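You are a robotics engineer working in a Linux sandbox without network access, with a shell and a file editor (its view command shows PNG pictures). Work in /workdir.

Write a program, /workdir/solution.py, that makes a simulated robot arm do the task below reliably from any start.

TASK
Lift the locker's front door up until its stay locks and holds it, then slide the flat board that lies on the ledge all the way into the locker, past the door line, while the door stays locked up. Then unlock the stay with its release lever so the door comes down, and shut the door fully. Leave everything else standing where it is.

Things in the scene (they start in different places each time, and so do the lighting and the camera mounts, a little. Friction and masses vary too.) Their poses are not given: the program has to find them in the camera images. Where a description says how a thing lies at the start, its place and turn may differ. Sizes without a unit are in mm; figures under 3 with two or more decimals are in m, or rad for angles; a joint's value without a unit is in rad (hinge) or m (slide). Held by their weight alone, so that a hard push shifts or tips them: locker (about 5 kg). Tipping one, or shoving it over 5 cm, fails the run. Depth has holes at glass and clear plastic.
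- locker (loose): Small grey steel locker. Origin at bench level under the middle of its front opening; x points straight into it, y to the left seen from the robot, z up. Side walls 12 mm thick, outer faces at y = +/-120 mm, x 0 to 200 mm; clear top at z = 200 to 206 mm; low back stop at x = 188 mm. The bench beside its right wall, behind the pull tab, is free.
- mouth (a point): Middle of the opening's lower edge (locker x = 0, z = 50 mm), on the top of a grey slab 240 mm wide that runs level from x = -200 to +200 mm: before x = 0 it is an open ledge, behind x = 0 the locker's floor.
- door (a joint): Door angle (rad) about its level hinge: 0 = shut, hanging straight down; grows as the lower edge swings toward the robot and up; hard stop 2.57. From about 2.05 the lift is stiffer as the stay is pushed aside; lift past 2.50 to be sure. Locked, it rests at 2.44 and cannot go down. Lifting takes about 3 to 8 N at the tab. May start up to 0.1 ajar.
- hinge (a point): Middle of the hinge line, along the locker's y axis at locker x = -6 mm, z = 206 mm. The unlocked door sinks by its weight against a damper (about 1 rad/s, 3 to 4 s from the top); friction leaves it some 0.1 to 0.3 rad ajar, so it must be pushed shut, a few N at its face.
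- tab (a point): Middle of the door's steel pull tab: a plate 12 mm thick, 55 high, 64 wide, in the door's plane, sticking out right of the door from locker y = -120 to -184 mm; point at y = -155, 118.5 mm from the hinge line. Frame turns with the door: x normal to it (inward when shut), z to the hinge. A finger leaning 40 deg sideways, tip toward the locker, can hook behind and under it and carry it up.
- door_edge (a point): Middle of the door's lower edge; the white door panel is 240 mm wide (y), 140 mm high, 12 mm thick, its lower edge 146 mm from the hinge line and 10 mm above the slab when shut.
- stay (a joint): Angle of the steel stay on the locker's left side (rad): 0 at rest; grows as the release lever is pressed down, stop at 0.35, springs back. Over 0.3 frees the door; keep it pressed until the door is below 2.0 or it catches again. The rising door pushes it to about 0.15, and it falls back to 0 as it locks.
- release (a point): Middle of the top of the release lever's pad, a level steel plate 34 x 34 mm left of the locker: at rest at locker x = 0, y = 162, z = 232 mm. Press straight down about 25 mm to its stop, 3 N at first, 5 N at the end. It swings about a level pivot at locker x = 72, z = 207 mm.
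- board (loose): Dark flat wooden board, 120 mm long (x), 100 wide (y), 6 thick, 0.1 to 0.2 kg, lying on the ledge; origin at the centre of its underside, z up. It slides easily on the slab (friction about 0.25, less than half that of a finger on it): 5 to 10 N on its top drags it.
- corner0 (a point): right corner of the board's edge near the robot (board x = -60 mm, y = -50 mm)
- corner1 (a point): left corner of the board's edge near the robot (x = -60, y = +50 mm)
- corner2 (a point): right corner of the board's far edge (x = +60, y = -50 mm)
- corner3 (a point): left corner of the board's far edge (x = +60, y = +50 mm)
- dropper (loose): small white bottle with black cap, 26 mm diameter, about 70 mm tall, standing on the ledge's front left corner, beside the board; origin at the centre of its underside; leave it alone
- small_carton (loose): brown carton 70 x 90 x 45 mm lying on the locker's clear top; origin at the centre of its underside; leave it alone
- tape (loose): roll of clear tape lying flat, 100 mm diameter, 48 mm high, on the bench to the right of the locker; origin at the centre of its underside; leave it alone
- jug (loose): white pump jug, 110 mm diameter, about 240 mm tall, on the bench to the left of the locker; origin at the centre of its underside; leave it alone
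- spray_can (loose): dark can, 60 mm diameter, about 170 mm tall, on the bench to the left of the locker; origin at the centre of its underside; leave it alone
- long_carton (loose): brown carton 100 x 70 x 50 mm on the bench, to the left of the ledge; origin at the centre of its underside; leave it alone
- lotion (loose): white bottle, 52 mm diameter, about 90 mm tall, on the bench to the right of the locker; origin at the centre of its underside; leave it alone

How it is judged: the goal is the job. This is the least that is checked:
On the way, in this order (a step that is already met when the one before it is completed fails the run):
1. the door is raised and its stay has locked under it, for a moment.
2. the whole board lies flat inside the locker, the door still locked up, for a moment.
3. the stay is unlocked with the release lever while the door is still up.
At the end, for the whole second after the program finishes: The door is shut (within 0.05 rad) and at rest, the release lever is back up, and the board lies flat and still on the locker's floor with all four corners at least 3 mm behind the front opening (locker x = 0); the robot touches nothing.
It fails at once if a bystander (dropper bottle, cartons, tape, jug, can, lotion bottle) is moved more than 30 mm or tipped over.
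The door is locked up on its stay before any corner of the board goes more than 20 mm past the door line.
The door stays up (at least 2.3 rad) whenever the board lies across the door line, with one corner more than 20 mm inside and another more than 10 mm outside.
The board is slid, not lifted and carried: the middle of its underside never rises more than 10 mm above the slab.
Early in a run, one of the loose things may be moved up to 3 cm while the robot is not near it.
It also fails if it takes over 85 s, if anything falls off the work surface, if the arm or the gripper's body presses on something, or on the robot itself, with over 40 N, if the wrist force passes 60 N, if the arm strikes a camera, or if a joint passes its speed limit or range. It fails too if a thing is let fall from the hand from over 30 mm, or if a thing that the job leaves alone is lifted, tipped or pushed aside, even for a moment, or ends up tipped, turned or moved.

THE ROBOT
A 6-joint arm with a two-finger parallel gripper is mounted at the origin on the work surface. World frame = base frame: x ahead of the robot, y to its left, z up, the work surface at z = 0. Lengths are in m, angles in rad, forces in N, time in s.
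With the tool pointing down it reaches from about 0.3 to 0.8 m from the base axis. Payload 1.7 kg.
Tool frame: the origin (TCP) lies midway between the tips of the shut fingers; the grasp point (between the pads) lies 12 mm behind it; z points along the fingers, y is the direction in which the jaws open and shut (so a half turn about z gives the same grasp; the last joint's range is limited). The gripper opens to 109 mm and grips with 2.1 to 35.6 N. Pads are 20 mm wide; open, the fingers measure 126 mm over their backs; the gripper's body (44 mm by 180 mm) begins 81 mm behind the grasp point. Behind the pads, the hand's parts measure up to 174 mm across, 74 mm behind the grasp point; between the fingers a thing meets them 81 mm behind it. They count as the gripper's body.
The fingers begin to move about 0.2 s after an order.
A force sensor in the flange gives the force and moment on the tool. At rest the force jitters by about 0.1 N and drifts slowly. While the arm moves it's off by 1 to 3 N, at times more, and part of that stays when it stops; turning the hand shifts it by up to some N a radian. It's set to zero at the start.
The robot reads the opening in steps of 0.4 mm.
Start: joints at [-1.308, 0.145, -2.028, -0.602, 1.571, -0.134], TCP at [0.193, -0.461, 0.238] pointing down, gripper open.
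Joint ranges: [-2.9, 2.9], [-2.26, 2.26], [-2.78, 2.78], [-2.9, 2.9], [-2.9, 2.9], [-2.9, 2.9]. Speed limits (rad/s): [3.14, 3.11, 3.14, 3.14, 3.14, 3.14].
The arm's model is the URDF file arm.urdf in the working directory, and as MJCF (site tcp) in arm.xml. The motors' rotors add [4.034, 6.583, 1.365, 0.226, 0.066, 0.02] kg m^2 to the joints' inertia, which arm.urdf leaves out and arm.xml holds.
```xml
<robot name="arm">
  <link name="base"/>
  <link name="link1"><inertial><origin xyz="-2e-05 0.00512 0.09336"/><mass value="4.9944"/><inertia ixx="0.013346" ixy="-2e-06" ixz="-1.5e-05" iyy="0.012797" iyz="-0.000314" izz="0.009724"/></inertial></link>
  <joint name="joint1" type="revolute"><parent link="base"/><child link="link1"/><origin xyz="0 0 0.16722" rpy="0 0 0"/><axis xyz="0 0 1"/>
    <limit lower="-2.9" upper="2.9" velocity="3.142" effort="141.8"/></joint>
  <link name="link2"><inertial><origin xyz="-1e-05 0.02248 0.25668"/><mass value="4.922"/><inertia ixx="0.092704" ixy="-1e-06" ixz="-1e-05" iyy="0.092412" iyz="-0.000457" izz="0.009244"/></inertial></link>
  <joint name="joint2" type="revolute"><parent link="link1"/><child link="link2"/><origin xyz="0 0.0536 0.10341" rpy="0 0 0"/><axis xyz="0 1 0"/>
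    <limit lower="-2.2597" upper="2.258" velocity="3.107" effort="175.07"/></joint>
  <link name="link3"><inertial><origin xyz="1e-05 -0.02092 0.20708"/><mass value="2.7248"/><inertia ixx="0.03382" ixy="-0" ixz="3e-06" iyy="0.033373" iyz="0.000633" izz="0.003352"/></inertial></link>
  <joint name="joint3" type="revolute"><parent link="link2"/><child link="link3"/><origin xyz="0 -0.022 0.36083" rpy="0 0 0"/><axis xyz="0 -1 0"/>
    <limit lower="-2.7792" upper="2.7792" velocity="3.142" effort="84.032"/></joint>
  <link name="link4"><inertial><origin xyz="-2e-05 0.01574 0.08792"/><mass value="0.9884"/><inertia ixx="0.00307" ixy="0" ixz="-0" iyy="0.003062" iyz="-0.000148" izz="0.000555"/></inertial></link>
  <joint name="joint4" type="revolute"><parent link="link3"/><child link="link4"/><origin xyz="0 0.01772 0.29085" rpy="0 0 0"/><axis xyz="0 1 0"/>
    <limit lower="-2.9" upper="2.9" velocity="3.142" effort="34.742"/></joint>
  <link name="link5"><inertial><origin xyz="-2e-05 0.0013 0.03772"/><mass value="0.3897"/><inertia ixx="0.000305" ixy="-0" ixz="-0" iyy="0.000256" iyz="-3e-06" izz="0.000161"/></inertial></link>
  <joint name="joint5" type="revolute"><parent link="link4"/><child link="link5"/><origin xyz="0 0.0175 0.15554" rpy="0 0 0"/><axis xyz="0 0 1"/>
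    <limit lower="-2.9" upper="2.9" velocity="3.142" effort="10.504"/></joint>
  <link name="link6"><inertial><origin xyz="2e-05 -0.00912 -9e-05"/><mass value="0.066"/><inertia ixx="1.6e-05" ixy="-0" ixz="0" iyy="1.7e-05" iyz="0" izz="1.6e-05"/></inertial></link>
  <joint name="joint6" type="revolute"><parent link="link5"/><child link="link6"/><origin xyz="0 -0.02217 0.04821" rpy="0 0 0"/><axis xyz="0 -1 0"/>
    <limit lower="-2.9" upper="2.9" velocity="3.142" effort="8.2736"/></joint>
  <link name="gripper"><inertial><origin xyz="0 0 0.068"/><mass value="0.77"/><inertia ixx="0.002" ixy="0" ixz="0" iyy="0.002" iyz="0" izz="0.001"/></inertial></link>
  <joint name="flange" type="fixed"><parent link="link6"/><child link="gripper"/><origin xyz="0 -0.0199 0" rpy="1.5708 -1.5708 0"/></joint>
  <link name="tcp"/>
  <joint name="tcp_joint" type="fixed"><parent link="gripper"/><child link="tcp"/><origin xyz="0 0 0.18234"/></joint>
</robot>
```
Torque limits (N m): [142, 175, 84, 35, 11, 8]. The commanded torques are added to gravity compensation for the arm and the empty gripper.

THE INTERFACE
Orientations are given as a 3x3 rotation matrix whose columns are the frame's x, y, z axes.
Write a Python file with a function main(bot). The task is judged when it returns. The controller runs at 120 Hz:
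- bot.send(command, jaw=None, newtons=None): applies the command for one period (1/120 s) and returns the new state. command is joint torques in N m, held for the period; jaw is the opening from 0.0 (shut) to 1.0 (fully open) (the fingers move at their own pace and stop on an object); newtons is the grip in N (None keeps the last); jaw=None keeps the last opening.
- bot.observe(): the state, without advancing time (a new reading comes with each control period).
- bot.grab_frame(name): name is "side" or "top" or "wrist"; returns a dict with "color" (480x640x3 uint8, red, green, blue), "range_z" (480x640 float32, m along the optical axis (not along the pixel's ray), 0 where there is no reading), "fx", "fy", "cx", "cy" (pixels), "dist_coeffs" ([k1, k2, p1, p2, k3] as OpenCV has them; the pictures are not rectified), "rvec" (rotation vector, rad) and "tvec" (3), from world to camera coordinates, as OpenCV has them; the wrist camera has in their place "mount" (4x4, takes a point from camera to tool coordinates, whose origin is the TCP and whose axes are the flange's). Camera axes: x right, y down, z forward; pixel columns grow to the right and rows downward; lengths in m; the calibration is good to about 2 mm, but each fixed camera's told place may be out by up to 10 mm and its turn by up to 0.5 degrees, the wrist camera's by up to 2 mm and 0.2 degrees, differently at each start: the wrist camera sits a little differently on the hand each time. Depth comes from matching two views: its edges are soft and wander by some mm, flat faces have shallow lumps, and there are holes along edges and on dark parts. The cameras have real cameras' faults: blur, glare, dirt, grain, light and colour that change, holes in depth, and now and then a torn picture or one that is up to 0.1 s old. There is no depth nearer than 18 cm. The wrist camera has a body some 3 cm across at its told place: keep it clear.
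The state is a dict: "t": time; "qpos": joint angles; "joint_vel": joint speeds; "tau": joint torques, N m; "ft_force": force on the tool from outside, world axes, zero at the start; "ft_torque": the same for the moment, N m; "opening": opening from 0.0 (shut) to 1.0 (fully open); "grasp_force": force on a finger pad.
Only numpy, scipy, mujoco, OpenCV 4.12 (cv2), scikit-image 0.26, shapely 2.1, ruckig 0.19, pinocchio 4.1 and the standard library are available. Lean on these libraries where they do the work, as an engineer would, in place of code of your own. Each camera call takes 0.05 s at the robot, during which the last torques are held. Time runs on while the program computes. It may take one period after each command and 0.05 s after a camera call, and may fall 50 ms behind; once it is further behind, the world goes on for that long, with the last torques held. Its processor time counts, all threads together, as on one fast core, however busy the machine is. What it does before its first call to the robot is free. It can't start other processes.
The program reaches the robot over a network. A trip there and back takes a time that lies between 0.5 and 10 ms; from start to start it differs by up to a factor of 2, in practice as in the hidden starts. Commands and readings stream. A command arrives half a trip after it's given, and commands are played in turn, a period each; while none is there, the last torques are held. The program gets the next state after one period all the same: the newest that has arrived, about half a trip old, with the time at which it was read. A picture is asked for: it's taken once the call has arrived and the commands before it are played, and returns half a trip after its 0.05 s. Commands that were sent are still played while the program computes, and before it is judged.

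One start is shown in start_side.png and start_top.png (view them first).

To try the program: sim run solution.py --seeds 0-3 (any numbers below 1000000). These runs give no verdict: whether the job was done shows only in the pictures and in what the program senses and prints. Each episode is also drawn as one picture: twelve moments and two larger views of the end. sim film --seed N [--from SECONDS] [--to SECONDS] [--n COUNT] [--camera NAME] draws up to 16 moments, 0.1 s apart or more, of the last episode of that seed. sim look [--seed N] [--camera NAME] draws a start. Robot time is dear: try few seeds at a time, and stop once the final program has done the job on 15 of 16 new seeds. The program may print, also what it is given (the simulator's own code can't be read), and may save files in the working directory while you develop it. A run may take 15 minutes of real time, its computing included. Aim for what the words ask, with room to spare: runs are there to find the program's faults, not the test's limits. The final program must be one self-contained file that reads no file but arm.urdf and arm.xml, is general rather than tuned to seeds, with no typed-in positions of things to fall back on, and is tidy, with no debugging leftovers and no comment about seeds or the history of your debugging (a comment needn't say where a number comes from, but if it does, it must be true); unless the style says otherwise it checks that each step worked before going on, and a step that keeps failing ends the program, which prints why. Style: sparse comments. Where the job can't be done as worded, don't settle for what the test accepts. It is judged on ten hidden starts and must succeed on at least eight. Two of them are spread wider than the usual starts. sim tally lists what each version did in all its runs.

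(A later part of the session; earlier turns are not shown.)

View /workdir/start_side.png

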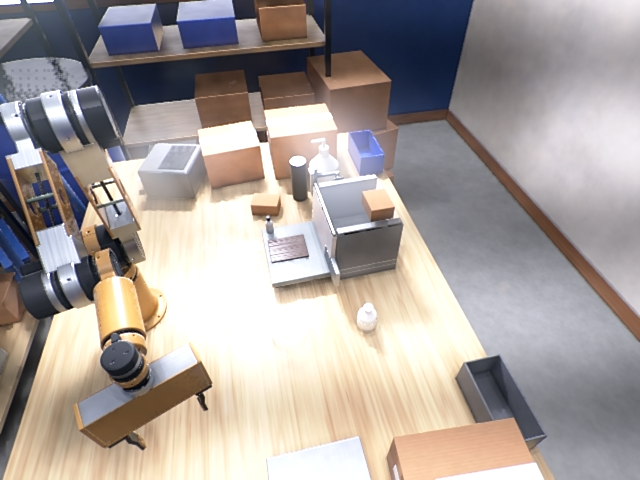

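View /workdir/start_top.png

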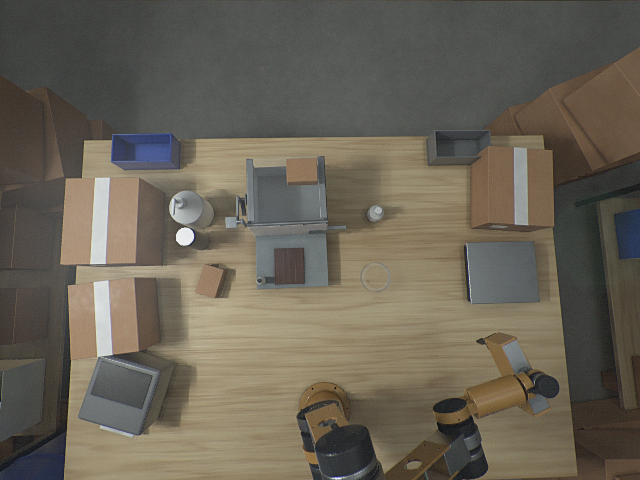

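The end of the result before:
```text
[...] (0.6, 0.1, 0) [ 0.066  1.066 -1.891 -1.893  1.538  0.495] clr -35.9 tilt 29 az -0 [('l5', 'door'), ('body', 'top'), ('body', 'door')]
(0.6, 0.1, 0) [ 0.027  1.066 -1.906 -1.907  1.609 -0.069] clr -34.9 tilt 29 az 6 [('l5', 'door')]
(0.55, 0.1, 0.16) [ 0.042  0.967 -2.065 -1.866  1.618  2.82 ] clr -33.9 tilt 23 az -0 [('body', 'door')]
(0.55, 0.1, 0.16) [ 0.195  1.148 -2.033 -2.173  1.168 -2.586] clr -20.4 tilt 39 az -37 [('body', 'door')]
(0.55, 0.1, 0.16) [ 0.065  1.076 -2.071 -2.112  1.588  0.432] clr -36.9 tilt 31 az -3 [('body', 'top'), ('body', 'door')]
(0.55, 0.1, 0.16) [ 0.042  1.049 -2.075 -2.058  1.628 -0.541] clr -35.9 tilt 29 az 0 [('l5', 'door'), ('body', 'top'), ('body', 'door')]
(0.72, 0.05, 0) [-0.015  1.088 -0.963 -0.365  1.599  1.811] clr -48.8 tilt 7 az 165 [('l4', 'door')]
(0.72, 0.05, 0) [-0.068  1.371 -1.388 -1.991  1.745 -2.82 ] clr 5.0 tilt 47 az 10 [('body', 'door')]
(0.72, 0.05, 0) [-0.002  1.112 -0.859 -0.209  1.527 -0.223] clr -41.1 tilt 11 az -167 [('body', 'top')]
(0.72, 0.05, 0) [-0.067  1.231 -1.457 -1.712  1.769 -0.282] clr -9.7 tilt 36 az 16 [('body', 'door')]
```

```bash
cd /workdir; cat > dev/clear2.py <<'E'
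import numpy as np,mujoco,itertools
from scipy.spatial.transform import Rotation as Rot
np.set_printoptions(precision=3,suppress=True,linewidth=170)
m=mujoco.MjModel.from_xml_path('/workdir/arm.xml');d=mujoco.MjData(m)
def ik(p,R):
    z=R[:,2];w=p-.22441*z;q1=np.arctan2(w[1],w[0])-np.arcsin(.06682/np.hypot(*w[:2]))
    r=np.array([np.cos(q1),np.sin(q1),0]);n=np.array([-r[1],r[0],0]);q5=np.arccos(-z@n)
    ph=np.arctan2(-z[2],z@r);l=np.sin(ph)*r+[0,0,np.cos(ph)];j=w-.20375*l
    a,b=j@r,j[2]-.27063;c=(a*a+b*b-.36083**2-.29085**2)/(2*.36083*.29085)
    if abs(c)>1:return None
    e=np.arccos(c);q2=np.arctan2(a,b)-np.arctan2(.29085*np.sin(e),.36083+.29085*c)
    return np.array([q1,q2,-e,ph-q2-e,q5,np.arctan2(R[:,1]@l,R[:,0]@l)*-1])
def fk(q):
    d.qpos[:]=q;mujoco.mj_kinematics(m,d);return d.site_xpos[0].copy(),d.site_xmat[0].reshape(3,3).copy()
def cyl(a,b,r):
    a=np.array(a);b=np.array(b);u=(b-a);v=np.cross(u,[1,0,0]);v/=np.linalg.norm(v)
    return np.array([a+u*s+r*(np.cos(t)*v+[np.sin(t),0,0]) for s in np.linspace(0,1,8) for t in np.arange(16)*np.pi/8])
def box(c,h,n=9):
    g=np.array(list(itertools.product(np.linspace(-1,1,n),repeat=3)));return c+g[(abs(g)==1).sum(1)>=2]*h
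parts=dict(l3=(3,box([0,-.024,.145],[.032,.03,.145])),j4=(3,cyl([0,-.09,.29085],[0,.046,.29085],.047)),l4=(4,cyl([0,.0175,.03],[0,.0175,.18],.031)),
 l5=(5,cyl([0,-.042,.04821],[0,.04,.04821],.029)),body=(7,box([0,0,.045],[.022,.09,.045],19)),cam=(7,box([.0815,-.01,.019],[.015]*3,3)))
def sd(P,c,h):
    e=abs(P-c)-h;return np.linalg.norm(np.maximum(e,0),axis=1)+np.minimum(e.max(1),0)
Rd=Rot.from_rotvec([0,2.44,0]).as_matrix()
def clear(q,o,R):
    fk(q);out={}
    for n,(b,P) in parts.items():
        Q=(P@d.xmat[b].reshape(3,3).T+d.xpos[b]-o)@R;D=(Q-[-.006,0,.206])@Rd;A=Q.copy();A[:,1]=abs(A[:,1])
        for k,v in dict(bench=Q[:,2],slab=sd(Q,[0,0,.025],[.2,.12,.025]),wall=sd(A,[.1,.114,.1],[.1,.006,.1]),top=sd(Q,[.1,0,.203],[.1,.12,.003]),door=sd(D,[0,0,-.07],[.006,.12,.076]),tab=sd(D,[0,-.152,-.1185],[.006,.032,.0275]),drop=sd(Q,[-.172,.095,.085],[.014,.014,.036])).items(): out[n,k]=v.min()
    return out
tips=np.array([[a*.01,b*.008,0] for a in(-1,1) for b in(-1,1)])
def att(t,az,roll): return Rot.from_euler('ZYZ',[az,180-t,roll],degrees=True).as_matrix()@np.diag([-1,-1,1])
if __name__=='__main__':
  q=np.array([.1,1.2,-1.8,-2,1.3,2.5]);print(ik(*fk(q)))
  for pose in((.615,.06,.18),(.66,.12,-.25),(.6,.1,0),(.55,.1,.16),(.72,.05,0),(.62,.06,0)):
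    o=np.r_[pose[:2],0];R=Rot.from_rotvec([0,0,pose[2]]).as_matrix()
    for xc in(.025,.04):
     for rolls in(range(-45,46,10),range(150,211,5)):
      best=(-1,)
      for t in range(38,60,3):
       for az in range(-30,31,6):
        for ro in rolls:
            T=R@att(t,az,ro);k=tips@T.T;q=ik(o+R@[xc,0,.056]-k[np.argmin(k[:,2])],T)
            if q is None or abs(q[5])>2.82:continue
            c=clear(q,o,R);k=min(c,key=c.get)
            if c[k]>best[0]:best=(c[k],t,az,ro,k,q)
      print(pose,xc,'%.1f'%(best[0]*1e3),*best[1:],flush=True)
E
python dev/clear2.py
```

```text
[ 0.1  1.2 -1.8 -2.   1.3  2.5]
(0.615, 0.06, 0.18) 0.025 6.4 38 18 15 ('cam', 'door') [-0.113  1.143 -1.931 -2.074  1.93  -0.239]
(0.615, 0.06, 0.18) 0.025 25.6 44 -6 165 ('body', 'door') [-0.038  1.276 -1.871 -2.341  1.649  2.798]
(0.615, 0.06, 0.18) 0.04 8.2 41 12 15 ('cam', 'door') [-0.091  1.208 -1.859 -2.153  1.879 -0.113]
(0.615, 0.06, 0.18) 0.04 14.8 44 -6 165 ('body', 'door') [-0.031  1.277 -1.818 -2.29   1.645  2.803]
(0.66, 0.12, -0.25) 0.025 6.4 38 18 15 ('cam', 'door') [ 0.078  1.209 -1.71  -2.012  1.562  0.273]
(0.66, 0.12, -0.25) 0.025 22.0 41 -6 180 ('j4', 'slab') [ 0.157  1.227 -1.686 -1.991  1.244 -2.741]
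(0.66, 0.12, -0.25) 0.04 8.2 41 12 15 ('cam', 'door') [ 0.096  1.257 -1.634 -2.031  1.482  0.365]
(0.66, 0.12, -0.25) 0.04 15.7 41 -6 180 ('body', 'wall') [ 0.147  1.238 -1.632 -1.951  1.25  -2.749]
(0.6, 0.1, 0) 0.025 6.4 38 18 15 ('cam', 'door') [-0.004  1.176 -1.952 -2.196  1.764  0.008]
(0.6, 0.1, 0) 0.025 18.5 47 0 200 ('body', 'door') [ 0.079  1.321 -1.865 -2.434  1.513 -2.739]
(0.6, 0.1, 0) 0.04 8.2 41 12 15 ('cam', 'door') [ 0.019  1.229 -1.878 -2.243  1.695  0.117]
(0.6, 0.1, 0) 0.04 8.4 44 -18 180 ('body', 'wall') [ 0.142  1.259 -1.837 -2.239  1.26  -2.802]
(0.55, 0.1, 0.16) 0.025 6.4 38 18 15 ('cam', 'door') [-0.038  1.166 -2.13  -2.323  1.877 -0.155]
(0.55, 0.1, 0.16) 0.025 22.5 47 -6 160 ('j4', 'bench') [ 0.058  1.343 -2.029 -2.622  1.569  2.794]
(0.55, 0.1, 0.16) 0.04 8.2 41 12 15 ('cam', 'door') [-0.012  1.224 -2.056 -2.388  1.818 -0.032]
(0.55, 0.1, 0.16) 0.04 12.9 47 0 165 ('j4', 'slab') [ 0.022  1.334 -1.99  -2.568  1.672  2.785]
(0.72, 0.05, 0) 0.025 6.4 38 18 15 ('cam', 'door') [-0.084  1.235 -1.514 -1.802  1.812 -0.058]
(0.72, 0.05, 0) 0.025 18.5 47 0 160 ('body', 'door') [-0.036  1.366 -1.443 -2.059  1.597  2.768]
(0.72, 0.05, 0) 0.04 8.2 41 12 15 ('cam', 'door') [-0.065  1.296 -1.432 -1.854  1.75   0.052]
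(0.72, 0.05, 0) 0.04 8.8 50 12 210 ('j4', 'slab') [-0.082  1.412 -1.359 -2.051  1.793 -2.808]
(0.62, 0.06, 0) 0.025 6.4 38 18 15 ('cam', 'door') [-0.08   1.171 -1.904 -2.129  1.81  -0.055]
(0.62, 0.06, 0) 0.025 18.5 47 0 160 ('body', 'door') [-0.022  1.321 -1.823 -2.394  1.587  2.777]
(0.62, 0.06, 0) 0.04 8.2 41 12 15 ('cam', 'door') [-0.059  1.228 -1.829 -2.184  1.745  0.057]
(0.62, 0.06, 0) 0.04 9.6 50 12 210 ('j4', 'bench') [-0.078  1.357 -1.754 -2.392  1.79  -2.806]
```

```bash
cd /workdir; cat > solution.py <<'E'
"""Lift a locker's door, drag the board in, release the stay and shut the door.

Task geometry is in the locker's frame, in metres and radians.
"""
from collections import deque
from itertools import product

import cv2
import mujoco
import numpy as np
import ruckig
from scipy.interpolate import CubicSpline
from scipy.optimize import least_squares

DT = 1 / 120
TIME_LIMIT = 82.0
UP = np.array([0.0, 0.0, 1.0])

HINGE = np.array([-0.006, 0.0, 0.206])
DOOR_LOCKED, DOOR_STOP = 2.44, 2.57
TAB_RADIUS, TAB_END = 0.1185, -0.184
PAD = np.array([0.0, 0.162, 0.232])
SLAB_TOP, BOARD_TOP = 0.050, 0.056
BOARD_HALF = np.array([0.060, 0.050])
# Boxes as (centre, half sizes); the door's are relative to the hinge.
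SHELL = [((0, 0, 0.025), (0.2, 0.12, 0.025)),
         ((0.1, -0.114, 0.103), (0.1, 0.006, 0.103)),
         ((0.1, 0.114, 0.103), (0.1, 0.006, 0.103))]
ROOF = ((0.1, 0, 0.203), (0.1, 0.12, 0.003))
DOOR = [((0, 0, -0.07), (0.006, 0.12, 0.076)),
        ((0, -0.152, -TAB_RADIUS), (0.006, 0.032, 0.0275))]

Q_MAX = np.array([2.82, 2.18, 2.72, 2.82, 2.82, 2.82])
ROLL_MAX = 2.80
JOINT_SPEED = np.array([1.1, 1.0, 1.2, 1.6, 1.6, 2.0])
COULOMB = np.array([5.3, 9.0, 4.4, 2.4, 0.5, 0.6])
VISCOUS = np.array([4.6, 4.2, 2.1, 0.73, 0.2, 0.27])
KP = np.array([300, 300, 300, 330, 400, 450])
KD = np.array([28, 28, 28, 30, 30, 28])

HOOK_DEPTH = 0.032
HOOK_LAG = 0.21
DRAG_FORCE, DRAG_INSET, DRAG_END = 8.0, 0.012, 0.035


class Failure(Exception):
    """A step did not work."""


def rot_y(a):
    c, s = np.cos(a), np.sin(a)
    return np.array([[c, 0, s], [0, 1, 0], [-s, 0, c]])


def rot_z(a):
    c, s = np.cos(a), np.sin(a)
    return np.array([[c, -s, 0], [s, c, 0], [0, 0, 1]])


def attitude(tilt, heading, roll=0):
    """Fingers tilted from straight down toward a heading, in degrees; roll 0 puts the camera on top."""
    tilt, heading, roll = np.radians([tilt, heading, roll])
    return rot_z(heading) @ rot_y(np.pi - tilt) @ rot_z(np.pi + roll)


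def inverse_kinematics(p, R):
    """Closed form for the elbow-up, unflipped-wrist branch; link lengths from arm.urdf."""
    upper, fore, z = 0.36083, 0.29085, R[:, 2]
    wrist = p - 0.22441 * z
    q1 = np.arctan2(wrist[1], wrist[0]) - np.arcsin(0.06682 / np.hypot(*wrist[:2]))
    out, across, _ = rot_z(q1).T
    pitch = np.arctan2(-z[2], z @ out)
    link = np.sin(pitch) * out + np.cos(pitch) * UP
    joint4 = wrist - 0.20375 * link
    r, h = joint4 @ out, joint4[2] - 0.27063
    c = np.clip((r * r + h * h - upper**2 - fore**2) / (2 * upper * fore), -1, 1)
    if c == 1:
        raise Failure("a pose is out of reach")
    bend = np.arccos(c)
    q2 = np.arctan2(r, h) - np.arctan2(fore * np.sin(bend), upper + fore * c)
    return np.array([q1, q2, -bend, pitch - q2 - bend, np.arccos(-z @ across),
                     -np.arctan2(R[:, 1] @ link, R[:, 0] @ link)])


class Locker:
    def __init__(self, x, y, z, yaw, door):
        self.params = np.array([x, y, z, yaw, door])
        self.origin, self.R, self.door = self.params[:3], rot_z(yaw), door

    def local(self, p):
        return (p - self.origin) @ self.R

    def world(self, p):
        return self.origin + np.asarray(p) @ self.R.T

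    def joints(self, p, R):
        return inverse_kinematics(self.world(p), self.R @ R)


class Clearance:
    """Simple solids for the arm, the locker and the dropper, to check paths before driving them."""

    def __init__(self):
        spec = mujoco.MjSpec.from_file("arm.xml")
        kind = mujoco.mjtGeom

        def box(body, centre, half):
            return body.add_geom(type=kind.mjGEOM_BOX, pos=centre, size=half)

        def rod(body, a, b, radius):
            return body.add_geom(type=kind.mjGEOM_CYLINDER, fromto=[*a, *b], size=[radius, 0, 0])

        link3, link4, link5, hand = map(spec.body, ("link3", "link4", "link5", "gripper"))
        arm = [box(link3, (0, -0.024, 0.145), (0.032, 0.03, 0.145)),
               rod(link3, (0, -0.09, 0.291), (0, 0.046, 0.291), 0.047),
               rod(link4, (0, 0.0175, 0.03), (0, 0.0175, 0.18), 0.031),
               rod(link5, (0, -0.042, 0.048), (0, 0.04, 0.048), 0.029),
               box(hand, (0, 0, 0.045), (0.022, 0.09, 0.045)),
               box(hand, (0.0815, -0.01, 0.019), (0.018, 0.018, 0.018)),
               box(hand, (0, 0, 0.136), (0.011, 0.018, 0.046))]
        locker, door, dropper = (spec.worldbody.add_body(mocap=True) for _ in range(3))
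        scene = [box(locker, *b) for b in SHELL + [ROOF]] + [box(door, *b) for b in DOOR]
        scene += [box(spec.worldbody, (0.4, 0, -0.05), (0.6, 0.8, 0.05)),
                  rod(dropper, (0, 0, 0), (0, 0, 0.072), 0.015)]
        for i, geom in enumerate(arm + scene):
            geom.name = f"solid{i}"
        self.model = spec.compile()
        self.data = mujoco.MjData(self.model)
        self.arm, self.scene = ([self.model.geom(g.name).id for g in part] for part in (arm, scene))
        self.data.mocap_pos[:] = -UP

    def place(self, locker, door, dropper=None):
        self.data.mocap_pos[:2] = locker.origin, locker.world(HINGE)
        for quat, R in zip(self.data.mocap_quat, (locker.R, locker.R @ rot_y(door))):
            mujoco.mju_mat2Quat(quat, R.ravel())
        if dropper is not None:
            self.data.mocap_pos[2] = locker.world([*dropper, SLAB_TOP])

    def least(self, path, fingers=True, floor=-np.inf):
        """Smallest gap along a joint path; gives up as soon as it is under floor."""
        if (np.abs(path) > Q_MAX).any():
            return -np.inf
        gap = 0.04
        pairs = list(product(self.arm if fingers else self.arm[:-1], self.scene))
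        for q in path:
            self.data.qpos[:] = q
            mujoco.mj_kinematics(self.model, self.data)
            gap = min(gap, *(mujoco.mj_geomDistance(self.model, self.data, a, b, 0.04, None) for a, b in pairs))
            if gap < floor:
                break
        return gap


class Arm:
    """Computed-torque tracking with friction compensation; the fingers stay shut throughout."""

    def __init__(self, bot):
        self.model = mujoco.MjModel.from_xml_path("arm.xml")
        self.model.opt.gravity[:] = 0
        self.model.opt.disableflags |= mujoco.mjtDisableBit.mjDSBL_CONSTRAINT
        self.data = mujoco.MjData(self.model)
        self.bot = bot
        self.state = bot.observe()
        self.q = self.state["qpos"].copy()
        self.sent = deque([(self.q, np.zeros(6))] * 3, maxlen=3)
        self.integral = np.zeros(6)
        self.forces = deque([self.state["ft_force"]], maxlen=24)
        self.bias = np.zeros(3)

    def pose(self, q=None):
        self.data.qpos[:] = self.state["qpos"] if q is None else q
        mujoco.mj_kinematics(self.model, self.data)
        return self.data.site_xpos[0].copy(), self.data.site_xmat[0].reshape(3, 3).copy()

    def raised(self, q, dz):
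        self.pose(q)
        mujoco.mj_comPos(self.model, self.data)
        J = np.zeros((6, 6))
        mujoco.mj_jacSite(self.model, self.data, J[:3], J[3:], 0)
        return q + np.linalg.solve(J, [0, 0, dz, 0, 0, 0])

    def force(self):
        return np.mean(list(self.forces)[-4:], axis=0) - self.bias

    def tare(self):
        self.hold(0.2)
        self.bias = np.mean(list(self.forces)[-12:], axis=0)

    def tick(self, q, v=np.zeros(6), a=np.zeros(6)):
        self.q = q
        self.sent.append((q, v))
        # Readings lag the commands, so they are compared with a slightly older reference.
        error = self.sent[0][0] - self.state["qpos"]
        rate = self.sent[0][1] - self.state["joint_vel"]
        self.integral = np.clip(self.integral + 4 * DT * error, -0.12, 0.12)
        self.data.qpos[:], self.data.qvel[:] = self.state["qpos"], v
        self.data.qacc[:] = a + KP * (error + self.integral) + KD * rate
        mujoco.mj_inverse(self.model, self.data)
        friction = 0.85 * COULOMB * np.tanh((v + 2 * error) / 0.008) + VISCOUS * v
        self.state = self.bot.send(self.data.qfrc_inverse + friction, jaw=0.0, newtons=30.0)
        self.forces.append(self.state["ft_force"])

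    def hold(self, seconds):
        for _ in range(round(seconds / DT)):
            self.tick(self.q)

    def rest(self):
        """Leave the arm to joint friction, so that it stays put while the program looks or computes."""
        self.integral[:] = 0
        for _ in range(2):
            self.state = self.bot.send(np.zeros(6))

    def spline(self, knots):
        knots = np.vstack([self.q, knots])
        steps = np.abs(np.diff(knots, axis=0) / JOINT_SPEED).max(axis=1)
        keep = np.r_[steps > 2e-3, True]
        keep[0] = True
        knots = knots[keep]
        steps = np.abs(np.diff(knots, axis=0) / JOINT_SPEED).max(axis=1) + 1e-6
        return CubicSpline(np.r_[0, np.cumsum(steps)], knots, bc_type="natural")

    def follow(self, curve, speed, until=None, lift=None, limit=22.0):
        """Drive along a curve at up to speed (m/s); True if until() ended it early."""
        s = np.linspace(0, curve.x[-1], 16)
        tip = np.array([self.pose(q)[0] for q in curve(s)])
        stretch = np.linalg.norm(np.diff(tip, axis=0), axis=1).max() / s[1] + 1e-6
        top = min(speed / stretch, 1 / np.abs(curve(s, 1) / JOINT_SPEED).max())
        timer, now, step = ruckig.Ruckig(1, DT), ruckig.InputParameter(1), ruckig.OutputParameter(1)
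        now.target_position = [s[-1]]
        now.max_velocity, now.max_acceleration, now.max_jerk = [top], [top / 0.3], [top / 0.04]
        early = overload = False
        while True:
            running = timer.update(now, step) == ruckig.Result.Working
            x, v, a = step.new_position[0], step.new_velocity[0], step.new_acceleration[0]
            q, slope = curve(x), curve(x, 1)
            self.tick(self.raised(q, lift()) if lift else q, slope * v, slope * a + curve(x, 2) * v * v)
            step.pass_to_input(now)
            if not running:
                break
            if not (early or overload):
                overload = np.linalg.norm(self.force()) > limit
                early = bool(until and until())
                if early or overload:
                    brake = max(3.0, 0.8 / stretch) if speed > 0.1 else 1.5 / stretch
                    now.control_interface = ruckig.ControlInterface.Velocity
                    now.max_acceleration, now.max_jerk = [brake], [brake / 0.02]
        if early or overload:
            self.relax()
        if overload:
            raise Failure("the hand met an unexpected force")
        return early

    def relax(self):
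        """Take the measured joints as the reference, so that a contact force stops growing."""
        self.q = self.state["qpos"].copy()
        self.sent.extend([(self.q, np.zeros(6))] * 3)


class View:
    """A depth picture as world points, without the smeared pixels along depth edges."""

    def __init__(self, frame, tool_pose, stride):
        if "mount" in frame:
            p, R = tool_pose
            self.R, self.eye = R @ frame["mount"][:3, :3], p + R @ frame["mount"][:3, 3]
        else:
            self.R = cv2.Rodrigues(frame["rvec"])[0].T
            self.eye = -self.R @ frame["tvec"]
        self.color, self.distortion = frame["color"], frame["dist_coeffs"]
        self.K = np.array([[frame["fx"], 0, frame["cx"]], [0, frame["fy"], frame["cy"]], [0, 0, 1]])
        depth = frame["range_z"]
        filled = cv2.medianBlur(depth, 3)
        smooth = cv2.morphologyEx(filled, cv2.MORPH_GRADIENT, np.ones((3, 3))) < 0.03 * depth
        v, u = np.nonzero(smooth[::stride, ::stride])
        v, u = v * stride, u * stride
        rays = cv2.undistortPoints(np.c_[u, v].astype(float)[:, None], self.K, self.distortion)[:, 0]
        self.points = (np.c_[rays, np.ones(len(u))] * depth[v, u, None]) @ self.R.T + self.eye


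def height_map(points, low, shape, cell):
    """Mean height per cell, NaN where nothing was seen; rows run along x."""
    index = np.floor((points[:, :2] - low) / cell).astype(int)
    inside = ((index >= 0) & (index < shape)).all(axis=1)
    flat = np.ravel_multi_index(index[inside].T, shape)
    count = np.bincount(flat, minlength=np.prod(shape))
    total = np.bincount(flat, points[inside, 2], np.prod(shape))
    return np.where(count > 0, total / np.maximum(count, 1), np.nan).reshape(shape)


def grid(half, cell):
    axis = np.arange(-half, half + 1) * cell
    return np.stack(np.meshgrid(axis, axis, indexing="ij"), axis=-1)


def search_locker(view):
    """Rough pose: match the ledge, the bench around it and the wall tops in a height map."""
    cell, low, half = 0.008, np.array([0.1, -0.7]), 34
    height = height_map(view.points, low, (125, 175), cell)
    layers = np.dstack([np.abs(height - z) < tol for z, tol in ((0, 0.022), (0.053, 0.022), (0.205, 0.03))])
    best = (-np.inf,)
    for yaw in np.radians(np.arange(-45, 46, 3)):
        x, y = np.moveaxis(grid(half, cell) @ rot_z(yaw)[:2, :2], -1, 0)
        y = np.abs(y)
        ledge = (x > -0.2) & (x < -0.02) & (y < 0.12)
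        bench = (x > -0.23) & (x < -0.02) & (y < 0.15) & ~ledge
        walls = (x > -0.012) & (x < 0.2) & (y < 0.12) & ((y > 0.1) | (x < 0.004))
        template = np.dstack([part / part.sum() / 3 for part in (bench, ledge, walls)])
        score = cv2.matchTemplate(layers.astype(np.float32), template.astype(np.float32), cv2.TM_CCORR)
        at = np.unravel_index(score.argmax(), score.shape)
        best = max(best, (score[at], *(low + (np.array(at) + half + 0.5) * cell), yaw))
    score, x, y, yaw = best
    if score < 0.4:
        raise Failure("the top camera does not show the locker")
    return Locker(x, y, 0, yaw, 0.05)


def facing(boxes, eye):
    """The faces of boxes that an eye can see, each as a box of no thickness."""
    faces = []
    for (centre, half), axis in product(np.array(boxes, float), range(3)):
        offset = eye[axis] - centre[axis]
        if abs(offset) > half[axis]:
            face = np.array([centre, half])
            face[:, axis] = centre[axis] + np.sign(offset) * half[axis], 0
            faces.append(face)
    return np.array(faces)


def face_distance(points, faces):
    excess = np.maximum(np.abs(points.T[None] - faces[:, 0, :, None]) - faces[:, 1, :, None], 0)
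    return np.sqrt((excess * excess).sum(axis=1).min(axis=0))


def fit_locker(view, guess, door_up=False):
    """Fit the locker's visible faces, and the angle of a hanging door, to a view from the front right."""
    p, eye = guess.local(view.points), guess.local(view.eye)
    near = (np.abs(p[:, 0]) < 0.25) & (p[:, 1] > -0.23) & (p[:, 1] < 0.16) & (p[:, 2] > 0.012) & (p[:, 2] < 0.2)
    flat = np.abs(p[:, 2] - 0.053) < 0.008
    points = np.vstack([group[::len(group) // n + 1] for group, n in
                        ((view.points[near & flat], 400), (view.points[near & ~flat], 1200))])
    if len(points) < 600:
        raise Failure("the wrist camera does not show the locker")
    shell, door = facing(SHELL, eye), facing(DOOR, (eye - HINGE) @ rot_y(guess.door))

    def distances(params):
        p = Locker(*params).local(points)
        return face_distance(p, shell), face_distance((p - HINGE) @ rot_y(params[4]), door)

    def residual(params):
        to_shell, to_door = distances(np.r_[params, DOOR_LOCKED][:5])
        return to_shell if door_up else np.minimum(to_shell, to_door)

    params = guess.params[:4 if door_up else 5]
    for scale in (0.015, 0.005, 0.0015):
        params = least_squares(residual, params, loss="cauchy", f_scale=scale, max_nfev=12, ftol=1e-4,
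                               x_scale=[1, 1, 1, 6, 10][:len(params)]).x
    if np.mean(residual(params) < 0.003) < 0.6 or abs(params[2]) > 0.008:
        raise Failure("the locker's shape does not fit the wrist camera's view")
    return Locker(*np.r_[params, DOOR_LOCKED][:5])


def door_angle(view, locker):
    """Rough door angle from a fixed camera: where most points lie around the hinge."""
    x, y, z = (locker.local(view.points) - HINGE).T
    radius, angle = np.hypot(x, z), np.arctan2(-x, -z)
    angle = angle[(radius > 0.07) & (radius < 0.135) & (y > -0.18) & (y < 0.06) & (angle > -0.05) & (angle < 2.85)]
    if len(angle) < 25:
        return None
    counts, edges = np.histogram(angle, 29, (-0.05, 2.85))
    peak = edges[np.convolve(counts, [1, 2, 1], "same").argmax()] + 0.05
    return np.median(angle[np.abs(angle - peak) < 0.25])


def find_dropper(view, locker):
    p = locker.local(view.points)
    p = p[(p[:, 0] > -0.22) & (p[:, 0] < -0.08) & (np.abs(p[:, 1]) < 0.14) & (p[:, 2] > 0.068) & (p[:, 2] < 0.115)]
    if len(p) < 15:
        raise Failure("the dropper bottle is not in sight")
    face = np.median(p[:, :2], axis=0)
    away = face - locker.local(view.eye)[:2]
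    return face + 0.008 * away / np.linalg.norm(away)


class Board:
    def __init__(self, centre, yaw):
        self.centre, self.yaw, self.R = centre, yaw, rot_z(yaw)[:2, :2]
        self.corners = centre + (BOARD_HALF * list(product((-1, 1), repeat=2))) @ self.R.T
        self.depth = self.corners[:, 0].min()


def find_board(view, locker):
    """Best board-sized rectangle of points that stand a board's thickness above the slab."""
    p = locker.local(view.points)
    p = p[(p[:, 0] > -0.198) & (p[:, 0] < 0.185) & (np.abs(p[:, 1]) < np.where(p[:, 0] < -0.005, 0.117, 0.104))
          & (np.abs(p[:, 2] - 0.053) < 0.01)]
    if len(p) < 500:
        raise Failure("the slab is not in sight")
    basis = np.c_[p[:, :2], np.ones(len(p))]
    level = np.full(len(p), np.percentile(p[:, 2], 25))
    for _ in range(4):
        bare = np.abs(p[:, 2] - level) < 0.0025
        level = basis @ np.linalg.lstsq(basis[bare], p[bare, 2], rcond=None)[0]
    p[:, 2] = np.clip((p[:, 2] - level - 0.003) / 0.002, -1, 1)
    cell, low, half = 0.002, np.array([-0.25, -0.16]), 41
    votes = np.nan_to_num(height_map(p, low, (260, 160), cell)).astype(np.float32)

    def match(yaw):
        inside = (BOARD_HALF - np.abs(grid(half, cell) @ rot_z(yaw)[:2, :2])).min(axis=-1)
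        template = np.clip(inside / cell + 0.5, 0, 1).astype(np.float32)
        score = cv2.matchTemplate(votes, template, cv2.TM_CCORR)
        at = np.unravel_index(score.argmax(), score.shape)
        return score[at], yaw, at

    yaw = max(map(match, np.radians(np.arange(-90, 90, 6))))[1]
    score, yaw, at = max(map(match, yaw + np.radians(np.arange(-4, 4.1))))
    if score < 250 or score < 0.6 * votes[votes > 0].sum():
        raise Failure("the board is not in sight")
    return Board(low + (np.array(at) + half + 0.5) * cell, yaw)


def hook_pose(angle, back=0.0):
    """Shut fingers leaning past the tab's outer end, at an angle about the hinge, drawn back along themselves."""
    R = attitude(50 - 5 * np.cos(np.clip(angle, 0, np.pi / 2) * 2), 90)
    crossing = HINGE + [-TAB_RADIUS * np.sin(angle), TAB_END, -TAB_RADIUS * np.cos(angle)]
    return crossing + (HOOK_DEPTH - back) * R[:, 2], R


class Job:
    def __init__(self, bot):
        self.clearance = Clearance()
        self.bot, self.arm = bot, Arm(bot)
        self.locker = self.board = None

    def attempt(self, step, tries=3):
        for left in reversed(range(tries)):
            try:
                return step()
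            except Failure as why:
                if not left or self.arm.state["t"] > TIME_LIMIT - 10:
                    raise
                print(f"{self.arm.state['t']:.1f} s: {why}; trying again")

    def look(self, camera, stride=2):
        self.arm.hold(0.25 if camera == "wrist" else 0.05)
        self.arm.rest()
        frame = self.bot.grab_frame(camera)
        self.arm.state = self.bot.observe()
        return View(frame, self.arm.pose(), stride)

    def door_seen(self):
        for camera in ("top", "side"):
            angle = door_angle(self.look(camera), self.locker)
            if angle is not None:
                return angle
        raise Failure("no fixed camera shows the door")

    def travel(self, knots, fingers=True):
        """A move in free space, checked for clearance first."""
        self.arm.tare()
        curve = self.arm.spline(knots)
        self.arm.rest()
        if self.clearance.least(curve(np.linspace(0, curve.x[-1], 30)), fingers) < 0.004:
            raise Failure("there is no room for a planned move")
        self.arm.follow(curve, 0.45)

    def trace(self, poses, speed, **options):
        return self.arm.follow(self.arm.spline([self.locker.joints(*pose) for pose in poses]), speed, **options)

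    def shift(self, offset, speed, **options):
        p, R = self.arm.pose(self.arm.q)
        knots = [inverse_kinematics(p + self.locker.R @ offset * s, R) for s in (1 / 3, 2 / 3, 1)]
        return self.arm.follow(self.arm.spline(knots), speed, **options)

    def tip(self):
        return self.locker.local(self.arm.pose()[0])

    def force(self):
        return self.arm.force() @ self.locker.R

    def hook_angle(self):
        p, R = self.arm.pose()
        x, _, z = self.locker.local(p - HOOK_DEPTH * R[:, 2]) - HINGE
        return np.arctan2(-x, -z)

    def hook_push(self):
        """Force with which the fingers push the door open."""
        angle = self.hook_angle()
        return self.force() @ [np.cos(angle), 0, -np.sin(angle)]

    def far_view(self):
        return self.locker.joints([-0.17, -0.26, 0.22], attitude(50, 58))

    def near_view(self):
        return self.locker.joints([-0.10, -0.225, 0.175], attitude(50, 55))

    def survey(self, door_up=False):
        def measure():
            view = self.look("wrist")
            self.locker = fit_locker(view, self.locker, door_up)
            self.clearance.place(self.locker, self.locker.door)
            return view
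        return self.attempt(measure)

    def find_locker(self):
        self.locker = self.attempt(lambda: search_locker(self.look("top", stride=1)))
        self.clearance.place(self.locker, self.locker.door)
        self.travel([self.far_view()])
        self.survey()

    def lift_door(self):
        self.travel([self.near_view()])
        self.survey()
        start = self.locker.door - 0.32
        self.travel([self.locker.joints(*hook_pose(start, 0.09))])
        try:
            self.arm.tare()
            if self.trace([hook_pose(start, back) for back in (0.06, 0.03, 0)], 0.09,
                          until=lambda: np.linalg.norm(self.force()) > 7):
                raise Failure("the fingers did not get behind the tab")
            self.trace([hook_pose(a) for a in np.linspace(start, 2.1, 22)[1:]], 0.09)
            self.trace([hook_pose(a) for a in np.linspace(2.1, DOOR_STOP - HOOK_LAG + 0.12, 5)[1:]], 0.02,
                       until=lambda: self.hook_push() > 11)
            top = self.hook_angle()
            self.trace([hook_pose(top - a) for a in (0.1, 0.2, 0.3)], 0.08)
        finally:
            self.shift(-0.085 * hook_pose(self.hook_angle())[1][:, 2], 0.15, limit=40)
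        self.clearance.place(self.locker, DOOR_LOCKED)
        self.travel([self.far_view()])
        if self.door_seen() < 2.2:
            self.arm.hold(2.0)
            self.locker = Locker(*self.locker.params[:4], 0.2)
            self.survey()
            raise Failure("the stay did not lock")

    def drag_joints(self, contact, style, back=0.0):
        """Joints that put the fingertips' lowest corner on a point.

        The hand stands upright at the ledge's front and tilts to pass under the door. Its camera
        stays on the robot's side, as far as the last joint's range allows.
        """
        side, heading, end_tilt = style
        R = attitude(end_tilt * (contact[0] + 0.17) / (DRAG_END + 0.17), heading, 180)
        roll = side * self.locker.joints(contact, R)[5] % (2 * np.pi)
        R = R @ rot_z(side * (min(roll, ROLL_MAX) - roll))
        corner = [0.01, -0.007 * np.tanh(R[2, 1] / 0.05), back]
        return self.locker.joints(contact - R @ corner, R)

    def board_view(self, style):
        side, heading, _ = style
        q = self.locker.joints([-0.075, 0, 0.155], attitude(42, heading / 2, 180))
        q[5] = side * ROLL_MAX
        return q

    def plan_drag(self, sides):
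        """Press near the board's rear edge, centre it early, and pick the roomiest hand attitude."""
        board = self.board
        rear = board.centre + board.R @ ((BOARD_HALF - DRAG_INSET) * [-1, np.clip(board.yaw / 0.4, -0.92, 0.92)])
        s = np.linspace(0, 1, 15)
        early = np.clip(s * (DRAG_END - rear[0]) / 0.07, s, 1)
        path = np.c_[rear[0] + s * (DRAG_END - rear[0]), rear[1] * (1 - early) ** 2, np.full(len(s), BOARD_TOP)]
        best, room = None, 0.005
        for style in product(sides, (0, -6, 6, -12, 12, -18, 18), (44, 47, 41, 50)):
            samples = path[::-2]
            gap = self.clearance.least([self.drag_joints(samples[0], style)], False)
            if gap > room:
                gap = self.clearance.least([self.drag_joints(p, style) for p in samples], False, room)
            if gap > room:
                best, room = style, gap
        if best is None:
            raise Failure("there is no room to reach under the door")
        return path, best

    def drag(self, path, style):
        arm = self.arm
        arm.tare()
        if not self.shift(-0.02 * UP, 0.015, until=lambda: self.force()[2] > 2.5):
            raise Failure("the fingers did not touch the board")
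        dz = self.tip()[2] - self.locker.local(arm.pose(self.drag_joints(path[0], style))[0])[2]
        spring = drift = 0.0

        def press():
            nonlocal spring, drift
            excess = (self.force()[2] - DRAG_FORCE) / 3000
            spring += (excess - spring) * DT / 0.15
            drift = np.clip(drift + excess * DT / 1.2, -0.004, 0.006)
            return spring + drift

        curve = arm.spline([self.drag_joints(p + dz * UP, style) for p in path[1:]])
        for _ in range(round(0.6 / DT)):
            arm.tick(arm.raised(curve(0), press()))
        arm.follow(curve, 0.06, lift=press, until=lambda: self.force()[0] < -10)

    def slide_board(self):
        def inspect():
            view = self.survey(door_up=True)
            self.clearance.place(self.locker, DOOR_LOCKED, find_dropper(view, self.locker))
            return find_board(view, self.locker)

        self.board = self.attempt(inspect)
        path, style = self.plan_drag((-1, 1))
        above = self.locker.joints([-0.19, -0.10, 0.20], attitude(0, 0, 180))
        above[5] = self.drag_joints(path[0], style)[5]
        self.travel([above])
        for _ in range(3):
            self.travel([self.drag_joints(path[0], style, back) for back in (0.08, 0.04, 0.01)], fingers=False)
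            try:
                self.drag(path, style)
            except Failure as why:
                print(f"{self.arm.state['t']:.1f} s: {why}")
            self.arm.relax()
            self.shift(0.004 * UP, 0.03, limit=40)
            self.shift(-0.04 * self.arm.pose()[1][:, 2] @ self.locker.R, 0.12, limit=40)
            self.travel([self.board_view(style)])
            self.board = self.attempt(lambda: find_board(self.look("wrist"), self.locker))
            if self.board.depth > 0.010:
                return
            path, style = self.plan_drag(style[:1])
        raise Failure("the board does not go all the way in")

    def release_attitude(self):
        return attitude(12, -90, 180)

    def reach_lever(self):
        front = self.locker.joints([-0.17, 0.03, 0.19], attitude(8, 0, 180))
        front[5] = self.arm.q[5]
        beside = self.locker.joints([-0.19, 0.17, 0.30], self.release_attitude())
        self.travel([front])
        self.travel([beside, self.locker.joints(PAD + [-0.03, 0.015, 0.06], self.release_attitude())])

    def release_door(self):
        self.travel([self.locker.joints(PAD + [-0.002, 0, 0.012], self.release_attitude())])
        self.arm.tare()
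        try:
            self.shift(-0.028 * UP, 0.05, until=lambda: self.force()[2] > 10)
            self.shift(-0.016 * UP, 0.015, until=lambda: self.force()[2] > 9)
            for _ in range(4):
                self.arm.hold(0.7)
                if self.door_seen() < 1.7:
                    return
            raise Failure("the door does not come down")
        finally:
            self.shift([0, 0.01, 0.09], 0.12, limit=40)

    def cross_over(self):
        self.clearance.place(self.locker, 1.2)
        over = self.locker.joints([-0.10, -0.05, 0.33], attitude(20, 70))
        self.travel([over, self.far_view()])
        self.arm.hold(0.5)
        self.locker = Locker(*self.locker.params[:4], min(self.door_seen(), 0.6))
        self.survey()

    def shut_door(self):
        start = self.locker.door + 0.42
        self.travel([self.locker.joints(*hook_pose(start, 0.05)), self.locker.joints(*hook_pose(start))],
                    fingers=False)
        self.arm.tare()
        try:
            self.trace([hook_pose(a) for a in np.linspace(start, 0.1, 6)[1:]], 0.025,
                       until=lambda: self.hook_push() < -7)
            self.arm.hold(0.2)
        finally:
            self.shift([-0.03, -0.005, 0.005], 0.08, limit=40)
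        self.clearance.place(self.locker, 0)
        self.travel([self.near_view()])
        self.survey()
        if self.locker.door > 0.03:
            raise Failure(f"the door is still {self.locker.door:.2f} rad ajar")

    def run(self):
        self.find_locker()
        self.attempt(self.lift_door)
        self.slide_board()
        self.reach_lever()
        self.attempt(self.release_door)
        self.cross_over()
        self.attempt(self.shut_door)


def main(bot):
    job = Job(bot)
    try:
        job.run()
        print(f"Done: board {job.board.depth * 1000:.0f} mm past the door line, door at {job.locker.door:.3f} rad.")
    except Failure as why:
        print(f"Stopped at {job.arm.state['t']:.1f} s: {why}.")
    job.arm.hold(0.2)
    job.arm.rest()
E
cat > dev/kin.py <<'E'
# offline: perception on saved frames, and path clearance over many locker poses without physics
import sys,pickle,glob,time;sys.path.insert(0,'.')
import numpy as np,solution as S
np.set_printoptions(precision=4,suppress=True,linewidth=170)
class B:
    def observe(s):return dict(qpos=np.array([-1.308,.145,-2.028,-.602,1.571,-.134]),ft_force=np.zeros(3),t=0)
J=S.Job(B());A=J.arm
fr,_=pickle.load(open('dev/p1.pkl','rb'))
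t=time.time();L=S.search_locker(S.View(fr[0],None,1));print(L.params,time.time()-t)
print(S.search_locker(S.View(pickle.load(open(glob.glob('dev/p0*')[0],'rb'))['top'],None,1)).params)
for f in [f for f in fr if f['name']=='wrist'][:3]:
    t=time.time();v=S.View(f,A.pose(f['q']),2);l=S.fit_locker(v,L);t1=time.time();b=S.find_board(v,l);print(l.params,b.centre,b.yaw,S.find_dropper(v,l),t1-t,time.time()-t1)
print(S.door_angle(S.View(fr[0],None,2),l),S.door_angle(S.View(fr[1],None,2),l))
import clear2
rng=np.random.default_rng(0);l=S.Locker(.615,.06,0,.18,2.44);J.locker=l;J.clearance.place(l,2.44,[-.172,.095])
for i in range(12):
    q=J.drag_joints(np.array([rng.uniform(-.1,.035),0,.056]),(rng.choice([-1,1]),rng.uniform(-15,15),45));c=clear2.clear(q,l.origin,l.R)
    print(q,round(J.clearance.least([q],False),4),round(min(c.values()),4),min(c,key=c.get))
E
python -c "import mujoco;print(mujoco.__version__)"; python dev/kin.py
```

```text
3.10.0
[0.624  0.08   0.     0.1571 0.05  ] 1.1690013408660889
[ 0.64    0.064   0.     -0.2094  0.05  ]
[ 0.6298  0.0654 -0.      0.1788  0.0688] [-0.119 -0.009] -0.13962634015954636 [-0.17    0.0974] 0.14324402809143066 0.08878517150878906
[ 0.6295  0.0674 -0.0007  0.1811  0.0685] [-0.117 -0.011] -0.13962634015954636 [-0.1707  0.0976] 0.14697599411010742 0.0803532600402832
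Traceback (most recent call last):
  File "/workdir/dev/kin.py", line 12, in <module>
    t=time.time();v=S.View(f,A.pose(f['q']),2);l=S.fit_locker(v,L);t1=time.time();b=S.find_board(v,l);print(l.params,b.centre,b.yaw,S.find_dropper(v,l),t1-t,time.time()-t1)
                                                                                                                                    ~~~~~~~~~~~~~~^^^^^
  File "/workdir/solution.py", line 378, in find_dropper
    raise Failure("the dropper bottle is not in sight")
solution.Failure: the dropper bottle is not in sight
```

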